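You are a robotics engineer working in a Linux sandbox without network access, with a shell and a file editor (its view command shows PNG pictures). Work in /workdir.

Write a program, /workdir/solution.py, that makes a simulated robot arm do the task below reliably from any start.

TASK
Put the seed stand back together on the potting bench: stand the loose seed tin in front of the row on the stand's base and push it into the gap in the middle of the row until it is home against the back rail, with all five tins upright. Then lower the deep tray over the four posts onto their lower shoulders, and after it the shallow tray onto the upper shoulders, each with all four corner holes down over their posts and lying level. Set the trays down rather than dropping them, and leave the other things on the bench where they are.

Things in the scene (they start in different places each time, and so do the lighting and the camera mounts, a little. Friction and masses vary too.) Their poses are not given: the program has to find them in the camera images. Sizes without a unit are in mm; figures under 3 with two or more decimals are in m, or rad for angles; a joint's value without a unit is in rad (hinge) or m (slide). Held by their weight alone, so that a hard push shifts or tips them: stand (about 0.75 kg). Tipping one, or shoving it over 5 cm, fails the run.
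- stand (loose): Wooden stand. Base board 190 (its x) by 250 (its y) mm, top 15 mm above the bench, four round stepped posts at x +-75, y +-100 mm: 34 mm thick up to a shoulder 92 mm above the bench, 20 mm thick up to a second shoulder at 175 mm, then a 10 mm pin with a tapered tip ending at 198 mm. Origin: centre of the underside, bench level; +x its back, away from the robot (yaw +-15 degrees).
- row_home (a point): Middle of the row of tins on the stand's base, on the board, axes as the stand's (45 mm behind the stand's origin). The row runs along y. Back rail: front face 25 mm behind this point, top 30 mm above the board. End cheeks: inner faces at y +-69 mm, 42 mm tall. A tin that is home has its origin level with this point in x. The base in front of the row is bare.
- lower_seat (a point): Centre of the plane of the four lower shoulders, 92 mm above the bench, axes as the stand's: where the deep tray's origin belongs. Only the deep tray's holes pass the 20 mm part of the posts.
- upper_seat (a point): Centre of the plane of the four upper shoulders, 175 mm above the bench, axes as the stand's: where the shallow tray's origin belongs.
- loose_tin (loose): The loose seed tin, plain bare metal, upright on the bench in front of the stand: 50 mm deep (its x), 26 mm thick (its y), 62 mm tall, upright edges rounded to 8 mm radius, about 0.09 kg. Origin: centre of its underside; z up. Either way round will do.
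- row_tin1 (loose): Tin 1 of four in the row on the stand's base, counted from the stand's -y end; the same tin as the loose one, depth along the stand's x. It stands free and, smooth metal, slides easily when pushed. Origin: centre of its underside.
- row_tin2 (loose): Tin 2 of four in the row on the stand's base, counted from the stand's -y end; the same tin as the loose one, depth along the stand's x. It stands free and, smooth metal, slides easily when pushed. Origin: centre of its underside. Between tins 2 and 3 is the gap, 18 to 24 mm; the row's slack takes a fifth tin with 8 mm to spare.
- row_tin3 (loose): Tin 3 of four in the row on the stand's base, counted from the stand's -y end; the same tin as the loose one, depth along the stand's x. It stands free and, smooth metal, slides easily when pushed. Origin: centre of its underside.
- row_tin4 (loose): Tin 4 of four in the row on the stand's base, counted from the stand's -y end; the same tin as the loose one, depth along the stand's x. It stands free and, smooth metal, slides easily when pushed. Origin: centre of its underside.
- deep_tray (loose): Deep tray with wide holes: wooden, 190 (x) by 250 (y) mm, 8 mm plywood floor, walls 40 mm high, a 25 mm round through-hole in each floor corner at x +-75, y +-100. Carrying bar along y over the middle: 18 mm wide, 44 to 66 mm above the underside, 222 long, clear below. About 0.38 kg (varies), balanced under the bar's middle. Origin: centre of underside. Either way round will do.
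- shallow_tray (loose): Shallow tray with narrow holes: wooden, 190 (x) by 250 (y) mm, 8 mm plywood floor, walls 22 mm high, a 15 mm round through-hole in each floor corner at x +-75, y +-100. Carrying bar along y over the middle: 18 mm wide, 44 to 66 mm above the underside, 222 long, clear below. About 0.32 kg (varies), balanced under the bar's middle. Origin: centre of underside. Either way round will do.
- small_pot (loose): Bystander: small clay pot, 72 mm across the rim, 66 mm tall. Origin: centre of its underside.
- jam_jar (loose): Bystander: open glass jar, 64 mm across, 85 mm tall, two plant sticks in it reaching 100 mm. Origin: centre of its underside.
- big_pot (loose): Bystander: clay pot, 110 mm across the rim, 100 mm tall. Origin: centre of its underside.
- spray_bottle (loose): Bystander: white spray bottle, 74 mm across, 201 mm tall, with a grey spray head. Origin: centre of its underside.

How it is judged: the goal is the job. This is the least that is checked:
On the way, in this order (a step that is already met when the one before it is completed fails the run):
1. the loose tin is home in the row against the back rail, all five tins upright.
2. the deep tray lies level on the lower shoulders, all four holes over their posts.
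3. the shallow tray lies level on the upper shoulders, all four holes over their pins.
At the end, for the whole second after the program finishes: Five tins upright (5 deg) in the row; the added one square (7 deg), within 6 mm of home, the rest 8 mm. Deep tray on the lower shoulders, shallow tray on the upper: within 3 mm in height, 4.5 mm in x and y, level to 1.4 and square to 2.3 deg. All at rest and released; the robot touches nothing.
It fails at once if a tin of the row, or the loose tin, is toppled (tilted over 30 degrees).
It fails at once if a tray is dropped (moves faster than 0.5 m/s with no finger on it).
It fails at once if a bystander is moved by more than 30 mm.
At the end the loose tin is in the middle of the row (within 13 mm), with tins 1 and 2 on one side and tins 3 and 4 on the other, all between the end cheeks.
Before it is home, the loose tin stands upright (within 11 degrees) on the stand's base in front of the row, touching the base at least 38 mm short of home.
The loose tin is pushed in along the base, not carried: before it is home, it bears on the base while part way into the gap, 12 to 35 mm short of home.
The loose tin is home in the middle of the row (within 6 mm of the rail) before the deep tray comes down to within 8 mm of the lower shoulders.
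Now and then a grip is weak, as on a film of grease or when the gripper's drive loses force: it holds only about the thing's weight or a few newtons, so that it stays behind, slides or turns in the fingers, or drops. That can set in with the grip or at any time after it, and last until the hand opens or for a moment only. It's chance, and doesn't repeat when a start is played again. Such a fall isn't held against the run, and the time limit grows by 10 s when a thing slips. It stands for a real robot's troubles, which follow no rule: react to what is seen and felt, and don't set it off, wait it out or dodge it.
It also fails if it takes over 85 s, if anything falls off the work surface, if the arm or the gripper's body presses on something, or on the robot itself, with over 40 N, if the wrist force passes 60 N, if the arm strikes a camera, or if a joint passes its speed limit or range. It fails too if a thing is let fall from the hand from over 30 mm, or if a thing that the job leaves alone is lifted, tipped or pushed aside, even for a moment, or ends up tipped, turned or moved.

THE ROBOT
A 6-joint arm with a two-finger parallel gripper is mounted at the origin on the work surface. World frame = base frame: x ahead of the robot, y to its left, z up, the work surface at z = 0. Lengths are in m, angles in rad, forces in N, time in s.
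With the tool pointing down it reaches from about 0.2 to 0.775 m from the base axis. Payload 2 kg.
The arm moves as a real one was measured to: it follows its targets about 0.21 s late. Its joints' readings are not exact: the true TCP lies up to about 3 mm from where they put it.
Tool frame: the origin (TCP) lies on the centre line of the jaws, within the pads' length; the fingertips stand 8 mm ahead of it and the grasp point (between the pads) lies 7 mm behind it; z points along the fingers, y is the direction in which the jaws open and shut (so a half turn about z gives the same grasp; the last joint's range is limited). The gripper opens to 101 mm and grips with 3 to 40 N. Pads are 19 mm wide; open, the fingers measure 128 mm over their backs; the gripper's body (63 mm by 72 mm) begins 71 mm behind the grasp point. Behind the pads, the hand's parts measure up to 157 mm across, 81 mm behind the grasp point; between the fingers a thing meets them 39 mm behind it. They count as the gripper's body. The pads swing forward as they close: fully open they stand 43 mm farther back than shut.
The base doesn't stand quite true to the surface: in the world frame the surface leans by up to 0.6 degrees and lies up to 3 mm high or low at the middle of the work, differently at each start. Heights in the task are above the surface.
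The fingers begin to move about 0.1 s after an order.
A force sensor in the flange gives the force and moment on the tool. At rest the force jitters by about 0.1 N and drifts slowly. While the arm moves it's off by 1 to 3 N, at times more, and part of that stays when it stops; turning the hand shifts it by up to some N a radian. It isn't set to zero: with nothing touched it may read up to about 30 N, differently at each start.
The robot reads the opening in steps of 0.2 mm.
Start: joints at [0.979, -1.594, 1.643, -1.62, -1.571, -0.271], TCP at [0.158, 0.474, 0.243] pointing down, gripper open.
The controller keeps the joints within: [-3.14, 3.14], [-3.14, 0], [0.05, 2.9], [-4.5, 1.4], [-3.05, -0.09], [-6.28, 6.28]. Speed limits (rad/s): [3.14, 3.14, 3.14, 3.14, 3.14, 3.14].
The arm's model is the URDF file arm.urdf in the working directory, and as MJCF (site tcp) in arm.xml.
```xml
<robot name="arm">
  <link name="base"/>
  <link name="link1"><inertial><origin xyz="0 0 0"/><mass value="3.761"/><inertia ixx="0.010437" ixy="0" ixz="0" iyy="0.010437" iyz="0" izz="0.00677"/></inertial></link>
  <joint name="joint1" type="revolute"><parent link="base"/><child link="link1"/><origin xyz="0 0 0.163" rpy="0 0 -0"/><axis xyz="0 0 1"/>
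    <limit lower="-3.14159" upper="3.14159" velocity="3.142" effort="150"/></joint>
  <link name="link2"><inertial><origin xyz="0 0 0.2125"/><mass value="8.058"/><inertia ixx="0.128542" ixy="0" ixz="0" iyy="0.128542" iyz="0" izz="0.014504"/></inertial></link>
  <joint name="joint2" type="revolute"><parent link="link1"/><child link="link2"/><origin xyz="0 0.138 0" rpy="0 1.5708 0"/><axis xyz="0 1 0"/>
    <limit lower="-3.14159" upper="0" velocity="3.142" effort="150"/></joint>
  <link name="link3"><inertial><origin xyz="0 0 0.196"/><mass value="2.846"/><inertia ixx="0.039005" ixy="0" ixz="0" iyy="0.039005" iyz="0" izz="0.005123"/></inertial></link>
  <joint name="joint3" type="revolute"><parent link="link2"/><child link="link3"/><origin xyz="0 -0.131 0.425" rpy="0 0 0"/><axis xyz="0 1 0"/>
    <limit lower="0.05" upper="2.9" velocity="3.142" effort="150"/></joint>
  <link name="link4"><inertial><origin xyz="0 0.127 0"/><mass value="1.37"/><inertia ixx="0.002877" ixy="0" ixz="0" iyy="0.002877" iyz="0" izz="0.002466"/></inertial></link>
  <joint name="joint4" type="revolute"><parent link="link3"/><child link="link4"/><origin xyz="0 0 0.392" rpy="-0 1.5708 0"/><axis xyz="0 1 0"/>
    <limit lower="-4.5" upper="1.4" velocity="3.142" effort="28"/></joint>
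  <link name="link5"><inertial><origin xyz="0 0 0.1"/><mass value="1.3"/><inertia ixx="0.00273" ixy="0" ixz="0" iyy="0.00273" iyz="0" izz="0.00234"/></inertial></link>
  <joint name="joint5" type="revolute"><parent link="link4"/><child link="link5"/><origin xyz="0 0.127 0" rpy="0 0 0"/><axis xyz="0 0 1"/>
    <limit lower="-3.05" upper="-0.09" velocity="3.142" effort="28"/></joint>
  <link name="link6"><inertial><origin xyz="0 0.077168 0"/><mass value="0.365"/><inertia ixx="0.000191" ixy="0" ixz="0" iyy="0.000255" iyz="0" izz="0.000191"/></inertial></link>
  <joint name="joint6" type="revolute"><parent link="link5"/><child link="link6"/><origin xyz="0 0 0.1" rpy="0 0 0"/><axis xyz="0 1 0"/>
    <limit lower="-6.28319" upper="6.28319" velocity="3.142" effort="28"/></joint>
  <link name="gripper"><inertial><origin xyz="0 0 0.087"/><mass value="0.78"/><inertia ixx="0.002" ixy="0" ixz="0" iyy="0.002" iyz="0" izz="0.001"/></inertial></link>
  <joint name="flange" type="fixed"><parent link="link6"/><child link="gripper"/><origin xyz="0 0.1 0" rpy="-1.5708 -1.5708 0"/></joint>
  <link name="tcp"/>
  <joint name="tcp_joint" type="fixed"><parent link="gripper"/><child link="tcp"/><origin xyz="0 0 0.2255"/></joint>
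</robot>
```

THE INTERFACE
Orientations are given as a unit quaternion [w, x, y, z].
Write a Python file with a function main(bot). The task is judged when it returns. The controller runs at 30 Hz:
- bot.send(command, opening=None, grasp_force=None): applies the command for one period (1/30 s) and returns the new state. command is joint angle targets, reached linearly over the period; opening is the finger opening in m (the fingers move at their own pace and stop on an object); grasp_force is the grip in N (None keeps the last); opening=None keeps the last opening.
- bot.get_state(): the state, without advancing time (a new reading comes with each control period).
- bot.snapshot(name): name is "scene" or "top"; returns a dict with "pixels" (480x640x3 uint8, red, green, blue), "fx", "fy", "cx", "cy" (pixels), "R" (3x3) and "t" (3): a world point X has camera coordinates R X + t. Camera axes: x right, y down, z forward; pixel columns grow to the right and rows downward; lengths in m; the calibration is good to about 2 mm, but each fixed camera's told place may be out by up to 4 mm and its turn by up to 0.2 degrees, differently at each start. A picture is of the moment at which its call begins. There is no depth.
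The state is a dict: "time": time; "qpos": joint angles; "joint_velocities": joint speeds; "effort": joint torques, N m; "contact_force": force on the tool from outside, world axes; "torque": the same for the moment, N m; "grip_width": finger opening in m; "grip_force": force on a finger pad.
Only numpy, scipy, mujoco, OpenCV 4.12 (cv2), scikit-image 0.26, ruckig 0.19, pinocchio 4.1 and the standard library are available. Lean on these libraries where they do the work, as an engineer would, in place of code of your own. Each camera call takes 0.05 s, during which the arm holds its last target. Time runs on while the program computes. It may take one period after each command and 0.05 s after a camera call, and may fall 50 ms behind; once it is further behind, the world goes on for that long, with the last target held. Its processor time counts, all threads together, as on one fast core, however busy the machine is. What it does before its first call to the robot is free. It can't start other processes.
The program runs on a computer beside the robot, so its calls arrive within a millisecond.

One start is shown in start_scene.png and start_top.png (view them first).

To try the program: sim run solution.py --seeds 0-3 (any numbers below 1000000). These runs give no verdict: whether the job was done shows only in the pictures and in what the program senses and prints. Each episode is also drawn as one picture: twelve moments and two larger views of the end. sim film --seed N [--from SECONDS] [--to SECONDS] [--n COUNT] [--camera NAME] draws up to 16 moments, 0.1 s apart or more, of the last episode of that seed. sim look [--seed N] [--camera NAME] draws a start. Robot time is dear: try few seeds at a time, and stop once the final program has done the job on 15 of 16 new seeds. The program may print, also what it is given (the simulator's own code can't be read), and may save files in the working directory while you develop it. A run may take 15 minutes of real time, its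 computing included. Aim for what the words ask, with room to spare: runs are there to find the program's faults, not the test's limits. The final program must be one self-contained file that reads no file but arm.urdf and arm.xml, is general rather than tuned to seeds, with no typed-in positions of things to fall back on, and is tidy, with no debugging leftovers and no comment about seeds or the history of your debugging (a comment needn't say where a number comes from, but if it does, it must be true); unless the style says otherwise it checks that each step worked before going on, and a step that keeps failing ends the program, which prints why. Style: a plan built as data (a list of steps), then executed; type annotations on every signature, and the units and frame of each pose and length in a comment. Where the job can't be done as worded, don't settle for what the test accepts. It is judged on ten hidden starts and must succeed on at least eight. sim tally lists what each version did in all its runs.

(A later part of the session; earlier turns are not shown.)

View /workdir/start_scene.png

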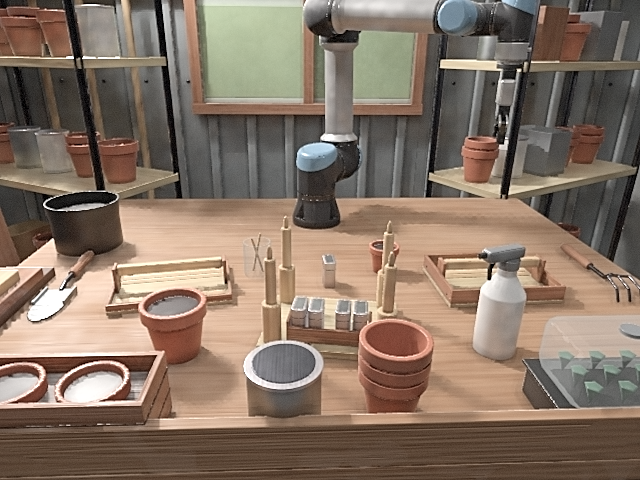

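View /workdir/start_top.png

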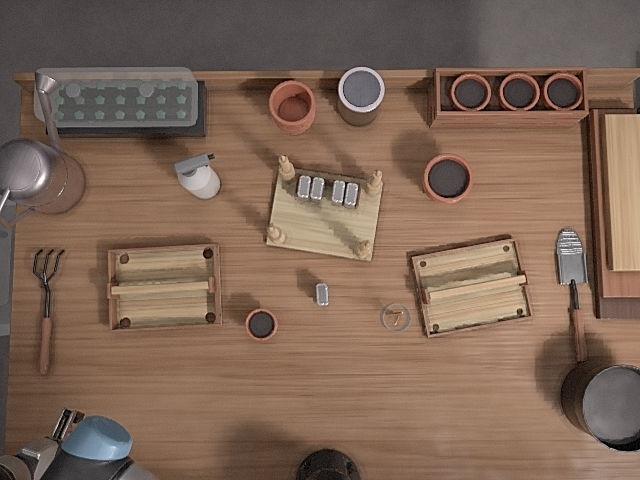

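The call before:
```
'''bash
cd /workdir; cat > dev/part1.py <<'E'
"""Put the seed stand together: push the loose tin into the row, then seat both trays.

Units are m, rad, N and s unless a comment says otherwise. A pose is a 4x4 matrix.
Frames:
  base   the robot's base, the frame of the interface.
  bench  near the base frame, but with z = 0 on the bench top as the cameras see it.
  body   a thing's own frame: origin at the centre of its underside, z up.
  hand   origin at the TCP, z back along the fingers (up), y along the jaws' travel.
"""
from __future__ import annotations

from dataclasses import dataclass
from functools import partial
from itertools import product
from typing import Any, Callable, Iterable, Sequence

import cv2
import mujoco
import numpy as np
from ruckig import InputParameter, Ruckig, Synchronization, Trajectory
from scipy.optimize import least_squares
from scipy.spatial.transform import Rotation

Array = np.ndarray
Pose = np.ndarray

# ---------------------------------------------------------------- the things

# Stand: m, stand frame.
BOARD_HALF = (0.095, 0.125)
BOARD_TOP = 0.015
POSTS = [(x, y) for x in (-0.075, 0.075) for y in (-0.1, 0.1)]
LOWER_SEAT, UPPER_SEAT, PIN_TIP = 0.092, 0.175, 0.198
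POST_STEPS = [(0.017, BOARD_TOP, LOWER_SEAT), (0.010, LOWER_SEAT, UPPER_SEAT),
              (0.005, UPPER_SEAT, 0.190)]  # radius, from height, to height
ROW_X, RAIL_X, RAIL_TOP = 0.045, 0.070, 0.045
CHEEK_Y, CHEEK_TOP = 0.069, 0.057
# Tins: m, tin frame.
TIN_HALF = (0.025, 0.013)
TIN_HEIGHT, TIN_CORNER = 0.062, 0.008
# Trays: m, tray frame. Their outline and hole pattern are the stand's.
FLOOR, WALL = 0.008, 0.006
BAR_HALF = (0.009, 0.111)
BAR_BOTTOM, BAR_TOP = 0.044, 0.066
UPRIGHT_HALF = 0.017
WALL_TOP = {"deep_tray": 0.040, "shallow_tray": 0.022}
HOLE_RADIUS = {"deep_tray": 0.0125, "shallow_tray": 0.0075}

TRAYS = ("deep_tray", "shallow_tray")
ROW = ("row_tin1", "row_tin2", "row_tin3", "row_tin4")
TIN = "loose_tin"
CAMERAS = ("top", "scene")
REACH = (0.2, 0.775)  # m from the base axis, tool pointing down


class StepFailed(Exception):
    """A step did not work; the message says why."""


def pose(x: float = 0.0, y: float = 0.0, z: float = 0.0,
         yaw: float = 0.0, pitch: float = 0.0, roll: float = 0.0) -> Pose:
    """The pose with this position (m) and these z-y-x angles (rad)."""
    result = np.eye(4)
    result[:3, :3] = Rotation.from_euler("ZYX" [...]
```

View /workdir/pics/z.png

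```text
row score 0.6409256458282471
tin score 0.9054800868034363
tray score 0.56605077
  width -0.42985928
tray score 0.53892356
  width 0.25594154
0 time 0.42284986300000005 [ 77.  61.  55.  88.  76. 100.  76. 100.]
 bench [ 0.  -0.   1.1  0.   0.4  0.1]
  top [0.93, -0.83, 1.61, -0.06, 0.08, 0.05]
  scene [2.07, -1.85, 1.54, -0.02, 0.13, 0.02]
 stand [639.6  45.8   0.   12.8   0.    0. ] [array([ 42.4, -54.2,  -1.2]), array([ 43.1, -24. ,  -0.4]), array([43.5, 24. , -1.2]), array([43. , 53.5, -1.5])]
row score 0.5996783971786499
tin score 0.9575533270835876
tray score 0.68455434
  width -0.59497887
tray score 0.5770184
  width 0.26670066
1 time 0.3071592069999999 [ 74.  66.  57.  82. 100. 100. 100. 100.]
 bench [-0.  -0.  -1.3 -0.  -0.1  0.4]
  top [0.92, 0.71, 3.01, 0.03, -0.07, -0.13]
  scene [0.62, -2.23, -3.62, 0.13, -0.06, -0.02]
 stand [631.9 -17.    0.  -11.8   0.    0. ] [array([ 43.8, -53.1,  -0.7]), array([ 43.2, -23. ,   0.4]), array([43.8, 23.9, -0.6]), array([44.2, 54.3, -0.2])]
row score 0.6566944718360901
tin score 0.9059271216392517
tray score 0.5204423
  width -0.3582276
tray score 0.48332834
  width 0.24391451
2 time 0.2951675650000001 [ 71.  65.  57. 100. 100. 100. 100. 100.]
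 bench [ 0.   0.  -7.9 -0.  -0.6  0.1]
  top [-0.84, -0.97, -0.08, -0.11, -0.04, -0.14]
  scene [-1.86, -2.68, -1.21, 0.04, 0.04, 0.04]
 stand [621.9 -24.4   0.    2.4   0.    0. ] [array([ 43.4, -54.2,  -1.2]), array([ 44.2, -24.3,   0.8]), array([43.7, 23.9,  0.2]), array([43.7, 53.9, -1.3])]
row score 0.5744224190711975
tin score 0.9400057792663574
tray score 0.6613828
  width -0.4086911
tray score 0.5923377
  width 0.27726912
3 time 0.30688611600000004 [ 76.  67.  61. 100. 100. 100. 100.  94.]
 bench [ 0.  -0.   4.4  0.   0.1  0.3]
  top [0.48, 1.3, -0.39, 0.02, 0.02, -0.02]
  scene [1.01, 2.8, -1.24, 0.03, 0.0, -0.11]
 stand [647.  -20.4   0.  -14.    0.    0. ] [array([ 44.3, -52.7,   1.2]), array([ 44. , -22.1,  -0.2]), array([44.6, 22. , -0. ]), array([44.4, 54. , -0.9])]
row score 0.6929606199264526
tin score 0.9038540124893188
tray score 0.6072651
  width -0.47256953
tray score 0.52736557
  width 0.23478669
4 time 0.300241926 [ 72.  65.  58.  94. 100. 100. 100. 100.]
 bench [ 0.   0.  -4.3  0.  -0.1  0.4]
  top [-0.45, -3.15, -0.54, -0.19, 0.02, -0.17]
  scene [-0.74, -2.03, 2.21, 0.05, 0.14, -0.21]
 stand [650.6  28.5   0.   -6.2   0.    0. ] [array([ 43.9, -53.7,  -0.9]), array([ 43.4, -22.2,   0.2]), array([43.7, 24.2, -0.2]), array([43.8, 53.8, -0.9])]
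row score 0.6366552710533142
tin score 0.9199784994125366
tray score 0.47889253
  width -0.35693115
tray score 0.32319498
  width 0.1798003
5 time 0.2989754900000001 [ 69.  62.  60. 100. 100. 100. 100. 100.]
 bench [ 0.   0.   4.6 -0.   0.4 -0.1]
  top [-0.28, 0.68, -0.62, -0.15, -0.04, 0.08]
  scene [-0.79, 2.35, 0.54, 0.07, 0.11, -0.04]
 stand [656.    1.4   0.  -12.1   0.    0. ] [array([ 43.4, -54.1,  -0.9]), array([ 43.9, -23.3,   0.6]), array([43.4, 24.1, -1.1]), array([44.3, 54.7,  0.4])]
row score 0.6690643429756165
tin score 0.9254889488220215
tray score 0.4309108
  width 0.25828075
tray score 0.37923792
  width -0.18924627
6 time 0.29491164099999967 [ 73.  66.  69. 100. 100.  88.  88. 100.]
 bench [ 0.  -0.   2.   0.   0.2  0. ]
  top [1.02, -3.01, 2.31, 0.08, -0.06, -0.09]
  scene [0.47, -2.75, 2.78, 0.06, -0.09, -0.17]
 stand [641.  -16.1   0.   -3.4   0.    0. ] [array([ 45.2, -53.2,  -0. ]), array([ 44.7, -24.2,   1.6]), array([44. , 24.9,  1.3]), array([44. , 53.5, -0.4])]
row score 0.6408470273017883
tin score 0.9261144995689392
tray score 0.6352254
  width -0.4340673
tray score 0.48851547
  width 0.30556613
7 time 0.33256804299999976 [ 73.  63.  58. 100. 100. 100. 100. 100.]
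 bench [-0.  -0.  -1.  -0.  -0.2  0.4]
  top [-0.45, -1.05, -0.52, 0.06, -0.01, -0.05]
  scene [-0.86, -0.15, 0.97, 0.0, -0.1, -0.07]
 stand [643.6  34.5   0.   -7.9   0.    0. ] [array([ 43.2, -53.2,   0.9]), array([ 44.1, -23.5,   0.5]), array([43.3, 23.6,  0.2]), array([44.3, 54.4,  1.4])]
('scene', 'deep_tr', np.str_('[-89, 0, 40]')) 160 good 0.81 mean -0.09 sd 0.46
('scene', 'deep_tr', np.str_('[-9, 0, 66]')) 144 good 0.85 mean -0.11 sd 0.27
('scene', 'deep_tr', np.str_('[-95, -125, 20]')) 15 good 0.93 mean -0.43 sd 0.22
('scene', 'deep_tr', np.str_('[-95, 0, 40]')) 167 good 0.68 mean 0.62 sd 0.44
('scene', 'deep_tr', np.str_('[0, -119, 40]')) 89 good 0.70 mean 0.32 sd 0.39
('scene', 'deep_tr', np.str_('[0, -125, 0]')) 58 good 0.41 mean 0.38 sd 0.52
('scene', 'deep_tr', np.str_('[0, -125, 40]')) 107 good 0.86 mean -0.07 sd 0.34
('scene', 'deep_tr', np.str_('[0, 119, 40]')) 78 good 0.87 mean 0.04 sd 0.30
('scene', 'deep_tr', np.str_('[0, 119, 8]')) 14 good 1.00 mean -0.52 sd 0.36
('scene', 'deep_tr', np.str_('[0, 125, 0]')) 32 good 0.84 mean -0.05 sd 0.18
('scene', 'deep_tr', np.str_('[0, 125, 40]')) 100 good 0.55 mean 0.19 sd 0.51
('scene', 'deep_tr', np.str_('[89, 0, 40]')) 160 good 0.29 mean -0.12 sd 0.59
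('scene', 'deep_tr', np.str_('[9, 0, 66]')) 144 good 0.77 mean -0.30 sd 0.64
('scene', 'deep_tr', np.str_('[95, -125, 20]')) 40 good 0.88 mean -0.17 sd 0.44
('scene', 'deep_tr', np.str_('[95, 0, 0]')) 168 good 0.51 mean -0.04 sd 0.47
('scene', 'deep_tr', np.str_('[95, 0, 40]')) 168 good 0.71 mean 0.08 sd 0.38
('scene', 'deep_tr', np.str_('[95, 125, 20]')) 40 good 0.93 mean 0.30 sd 0.30
('scene', 'shallow', np.str_('[-75, 100, 8] o')) 15 good 0.67 mean 0.46 sd 0.30
('scene', 'shallow', np.str_('[-89, 0, 22]')) 47 good 0.68 mean -0.11 sd 0.41
('scene', 'shallow', np.str_('[-9, 0, 66]')) 144 good 0.69 mean 0.04 sd 0.38
('scene', 'shallow', np.str_('[-95, 0, 22]')) 69 good 0.59 mean 0.47 sd 0.50
('scene', 'shallow', np.str_('[0, -119, 22]')) 84 good 0.79 mean 0.04 sd 0.38
('scene', 'shallow', np.str_('[0, -119, 8]')) 23 good 0.87 mean -0.87 sd 0.19
('scene', 'shallow', np.str_('[0, -125, 0]')) 53 good 0.30 mean 0.08 sd 0.60
('scene', 'shallow', np.str_('[0, -125, 22]')) 85 good 0.58 mean -0.15 sd 0.36
('scene', 'shallow', np.str_('[0, 119, 22]')) 84 good 0.70 mean 0.04 sd 0.44
('scene', 'shallow', np.str_('[0, 119, 8]')) 22 good 0.82 mean -0.94 sd 0.18
('scene', 'shallow', np.str_('[0, 125, 0]')) 64 good 0.75 mean 0.26 sd 0.37
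('scene', 'shallow', np.str_('[0, 125, 22]')) 93 good 0.80 mean -0.18 sd 0.41
('scene', 'shallow', np.str_('[89, 0, 22]')) 160 good 0.42 mean -0.39 sd 0.53
('scene', 'shallow', np.str_('[9, 0, 66]')) 144 good 0.76 mean -0.04 sd 0.65
('scene', 'shallow', np.str_('[95, -125, 11]')) 21 good 0.90 mean -0.32 sd 0.62
('scene', 'shallow', np.str_('[95, 0, 0]')) 167 good 0.56 mean -0.09 sd 0.47
('scene', 'shallow', np.str_('[95, 0, 22]')) 168 good 0.54 mean 0.14 sd 0.42
('scene', 'shallow', np.str_('[95, 125, 11]')) 24 good 0.58 mean 0.12 sd 0.53
('scene', 'stand', np.str_('[-74, -100, 92] o')) 59 good 0.71 mean 0.06 sd 0.53
('scene', 'stand', np.str_('[-74, 100, 92] o')) 51 good 0.73 mean 0.08 sd 0.48
('scene', 'stand', np.str_('[-75, -100, 134] r-10')) 43 good 0.88 mean -0.16 sd 0.29
('scene', 'stand', np.str_('[-75, -100, 134] r10')) 48 good 0.85 mean 0.32 sd 0.27
('scene', 'stand', np.str_('[-75, -100, 175] o')) 64 good 0.72 mean 0.14 sd 0.57
('scene', 'stand', np.str_('[-75, -100, 54] r-17')) 30 good 0.93 mean -0.28 sd 0.24
('scene', 'stand', np.str_('[-75, -100, 54] r17')) 48 good 0.92 mean 0.38 sd 0.34
('scene', 'stand', np.str_('[-75, 100, 134] r-10')) 43 good 0.88 mean -0.14 sd 0.38
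('scene', 'stand', np.str_('[-75, 100, 134] r10')) 48 good 0.77 mean 0.15 sd 0.52
('scene', 'stand', np.str_('[-75, 100, 175] o')) 64 good 0.73 mean 0.15 sd 0.45
('scene', 'stand', np.str_('[-75, 100, 54] r-17')) 35 good 0.91 mean -0.59 sd 0.42
('scene', 'stand', np.str_('[-75, 100, 54] r17')) 30 good 0.77 mean 0.17 sd 0.23
('scene', 'stand', np.str_('[-95, 0, 15]')) 103 good 0.84 mean -0.10 sd 0.34
('scene', 'stand', np.str_('[0, -125, 15]')) 66 good 0.65 mean 0.09 sd 0.36
('scene', 'stand', np.str_('[0, 125, 15]')) 76 good 0.54 mean -0.15 sd 0.39
('scene', 'stand', np.str_('[75, -100, 134] r-10')) 48 good 0.83 mean -0.18 sd 0.19
('scene', 'stand', np.str_('[75, -100, 134] r10')) 48 good 0.88 mean 0.36 sd 0.33
('scene', 'stand', np.str_('[75, -100, 175] o')) 50 good 0.88 mean 0.14 sd 0.48
('scene', 'stand', np.str_('[75, -100, 54] r-17')) 48 good 0.81 mean -0.24 sd 0.30
('scene', 'stand', np.str_('[75, -100, 54] r17')) 48 good 0.90 mean 0.37 sd 0.40
('scene', 'stand', np.str_('[75, 100, 134] r-10')) 48 good 0.98 mean -0.22 sd 0.48
('scene', 'stand', np.str_('[75, 100, 134] r10')) 48 good 0.92 mean 0.26 sd 0.42
('scene', 'stand', np.str_('[75, 100, 175] o')) 50 good 0.92 mean -0.07 sd 0.39
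('scene', 'stand', np.str_('[75, 100, 54] r-17')) 48 good 0.69 mean -0.19 sd 0.31
('scene', 'stand', np.str_('[75, 100, 54] r17')) 48 good 0.58 mean 0.41 sd 0.50
('scene', 'stand', np.str_('[76, -100, 92] o')) 77 good 0.87 mean 0.15 sd 0.46
('scene', 'stand', np.str_('[76, 100, 92] o')) 77 good 0.78 mean 0.12 sd 0.42
('scene', 'stand', np.str_('[95, 0, 15]')) 168 good 0.53 mean -0.30 sd 0.32
('top', 'deep_tr', np.str_('[-75, -100, 8] o')) 80 good 0.93 mean 0.27 sd 0.39
('top', 'deep_tr', np.str_('[-75, 100, 8] o')) 80 good 0.99 mean 0.36 sd 0.34
('top', 'deep_tr', np.str_('[-89, 0, 40]')) 160 good 0.84 mean -0.06 sd 0.41
('top', 'deep_tr', np.str_('[-89, 0, 8]')) 78 good 0.47 mean -0.06 sd 0.30
('top', 'deep_tr', np.str_('[-9, 0, 66]')) 144 good 0.92 mean -0.01 sd 0.43
('top', 'deep_tr', np.str_('[-95, 0, 0]')) 87 good 0.89 mean 0.14 sd 0.34
('top', 'deep_tr', np.str_('[-95, 0, 40]')) 168 good 0.88 mean 0.09 sd 0.32
('top', 'deep_tr', np.str_('[-95, 125, 20]')) 20 good 0.80 mean -0.22 sd 0.24
('top', 'deep_tr', np.str_('[0, -119, 40]')) 108 good 0.77 mean 0.01 sd 0.39
('top', 'deep_tr', np.str_('[0, -119, 8]')) 48 good 0.96 mean -0.15 sd 0.21
('top', 'deep_tr', np.str_('[0, -125, 0]')) 64 good 0.53 mean -0.10 sd 0.42
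('top', 'deep_tr', np.str_('[0, -125, 40]')) 112 good 0.96 mean 0.06 sd 0.22
('top', 'deep_tr', np.str_('[0, 119, 40]')) 108 good 0.87 mean -0.04 sd 0.38
('top', 'deep_tr', np.str_('[0, 119, 8]')) 48 good 0.94 mean -0.02 sd 0.36
('top', 'deep_tr', np.str_('[0, 125, 0]')) 64 good 0.64 mean -0.02 sd 0.49
('top', 'deep_tr', np.str_('[0, 125, 40]')) 112 good 0.84 mean 0.03 sd 0.32
('top', 'deep_tr', np.str_('[75, -100, 8] o')) 80 good 0.95 mean 0.42 sd 0.32
('top', 'deep_tr', np.str_('[75, 100, 8] o')) 80 good 0.95 mean 0.42 sd 0.33
('top', 'deep_tr', np.str_('[89, 0, 40]')) 160 good 0.72 mean 0.18 sd 0.47
('top', 'deep_tr', np.str_('[89, 0, 8]')) 152 good 0.47 mean -0.04 sd 0.58
('top', 'deep_tr', np.str_('[9, 0, 66]')) 144 good 0.91 mean 0.44 sd 0.52
('top', 'deep_tr', np.str_('[95, 0, 0]')) 21 good 0.86 mean 0.01 sd 0.17
('top', 'deep_tr', np.str_('[95, 0, 40]')) 168 good 0.95 mean -0.08 sd 0.25
('top', 'loose_t', np.str_('[1, 0, 62] o')) 136 good 1.00 mean -0.15 sd 0.17
('top', 'row_tin', np.str_('[1, 0, 62] o')) 544 good 0.98 mean -0.08 sd 0.19
('top', 'shallow', np.str_('[-75, -100, 8] o')) 48 good 0.92 mean 0.40 sd 0.34
('top', 'shallow', np.str_('[-75, 100, 8] o')) 48 good 0.83 mean 0.40 sd 0.25
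('top', 'shallow', np.str_('[-89, 0, 22]')) 160 good 0.70 mean -0.06 sd 0.47
('top', 'shallow', np.str_('[-89, 0, 8]')) 135 good 0.78 mean -0.16 sd 0.59
('top', 'shallow', np.str_('[-9, 0, 66]')) 144 good 0.87 mean 0.25 sd 0.47
('top', 'shallow', np.str_('[-95, 0, 0]')) 67 good 0.94 mean 0.03 sd 0.36
('top', 'shallow', np.str_('[-95, 0, 22]')) 168 good 0.94 mean -0.04 sd 0.26
('top', 'shallow', np.str_('[0, -119, 22]')) 107 good 0.78 mean 0.01 sd 0.31
('top', 'shallow', np.str_('[0, -119, 8]')) 47 good 1.00 mean -0.19 sd 0.09
('top', 'shallow', np.str_('[0, -125, 0]')) 64 good 0.56 mean 0.27 sd 0.36
('top', 'shallow', np.str_('[0, -125, 22]')) 112 good 0.79 mean 0.17 sd 0.33
('top', 'shallow', np.str_('[0, 119, 22]')) 108 good 0.80 mean -0.02 sd 0.35
('top', 'shallow', np.str_('[0, 119, 8]')) 48 good 0.88 mean -0.15 sd 0.26
('top', 'shallow', np.str_('[0, 125, 0]')) 64 good 0.14 mean 0.05 sd 0.55
('top', 'shallow', np.str_('[0, 125, 22]')) 112 good 0.89 mean 0.14 sd 0.29
('top', 'shallow', np.str_('[75, -100, 8] o')) 48 good 0.92 mean 0.37 sd 0.29
('top', 'shallow', np.str_('[75, 100, 8] o')) 48 good 0.88 mean 0.35 sd 0.21
('top', 'shallow', np.str_('[89, 0, 22]')) 160 good 0.75 mean -0.18 sd 0.46
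('top', 'shallow', np.str_('[89, 0, 8]')) 152 good 0.40 mean -0.43 sd 0.41
('top', 'shallow', np.str_('[9, 0, 66]')) 144 good 0.65 mean 0.48 sd 0.60
('top', 'shallow', np.str_('[95, 0, 22]')) 168 good 0.88 mean 0.08 sd 0.21
('top', 'stand', np.str_('[-74, -100, 92] o')) 77 good 0.61 mean 0.09 sd 0.49
('top', 'stand', np.str_('[-74, 100, 92] o')) 79 good 0.72 mean 0.06 sd 0.50
('top', 'stand', np.str_('[-75, -100, 175] o')) 64 good 0.69 mean 0.20 sd 0.46
('top', 'stand', np.str_('[-75, 100, 175] o')) 64 good 0.59 mean 0.02 sd 0.39
('top', 'stand', np.str_('[-95, 0, 15]')) 168 good 1.00 mean -0.15 sd 0.26
('top', 'stand', np.str_('[0, -125, 15]')) 125 good 0.99 mean -0.08 sd 0.17
('top', 'stand', np.str_('[0, 125, 15]')) 106 good 1.00 mean -0.03 sd 0.10
('top', 'stand', np.str_('[75, -100, 175] o')) 64 good 0.78 mean -0.08 sd 0.49
('top', 'stand', np.str_('[75, 100, 175] o')) 64 good 0.84 mean 0.01 sd 0.40
('top', 'stand', np.str_('[76, -100, 92] o')) 76 good 0.76 mean 0.10 sd 0.41
('top', 'stand', np.str_('[76, 100, 92] o')) 78 good 0.88 mean 0.06 sd 0.44
('top', 'stand', np.str_('[95, 0, 15]')) 115 good 0.98 mean -0.02 sd 0.15
```

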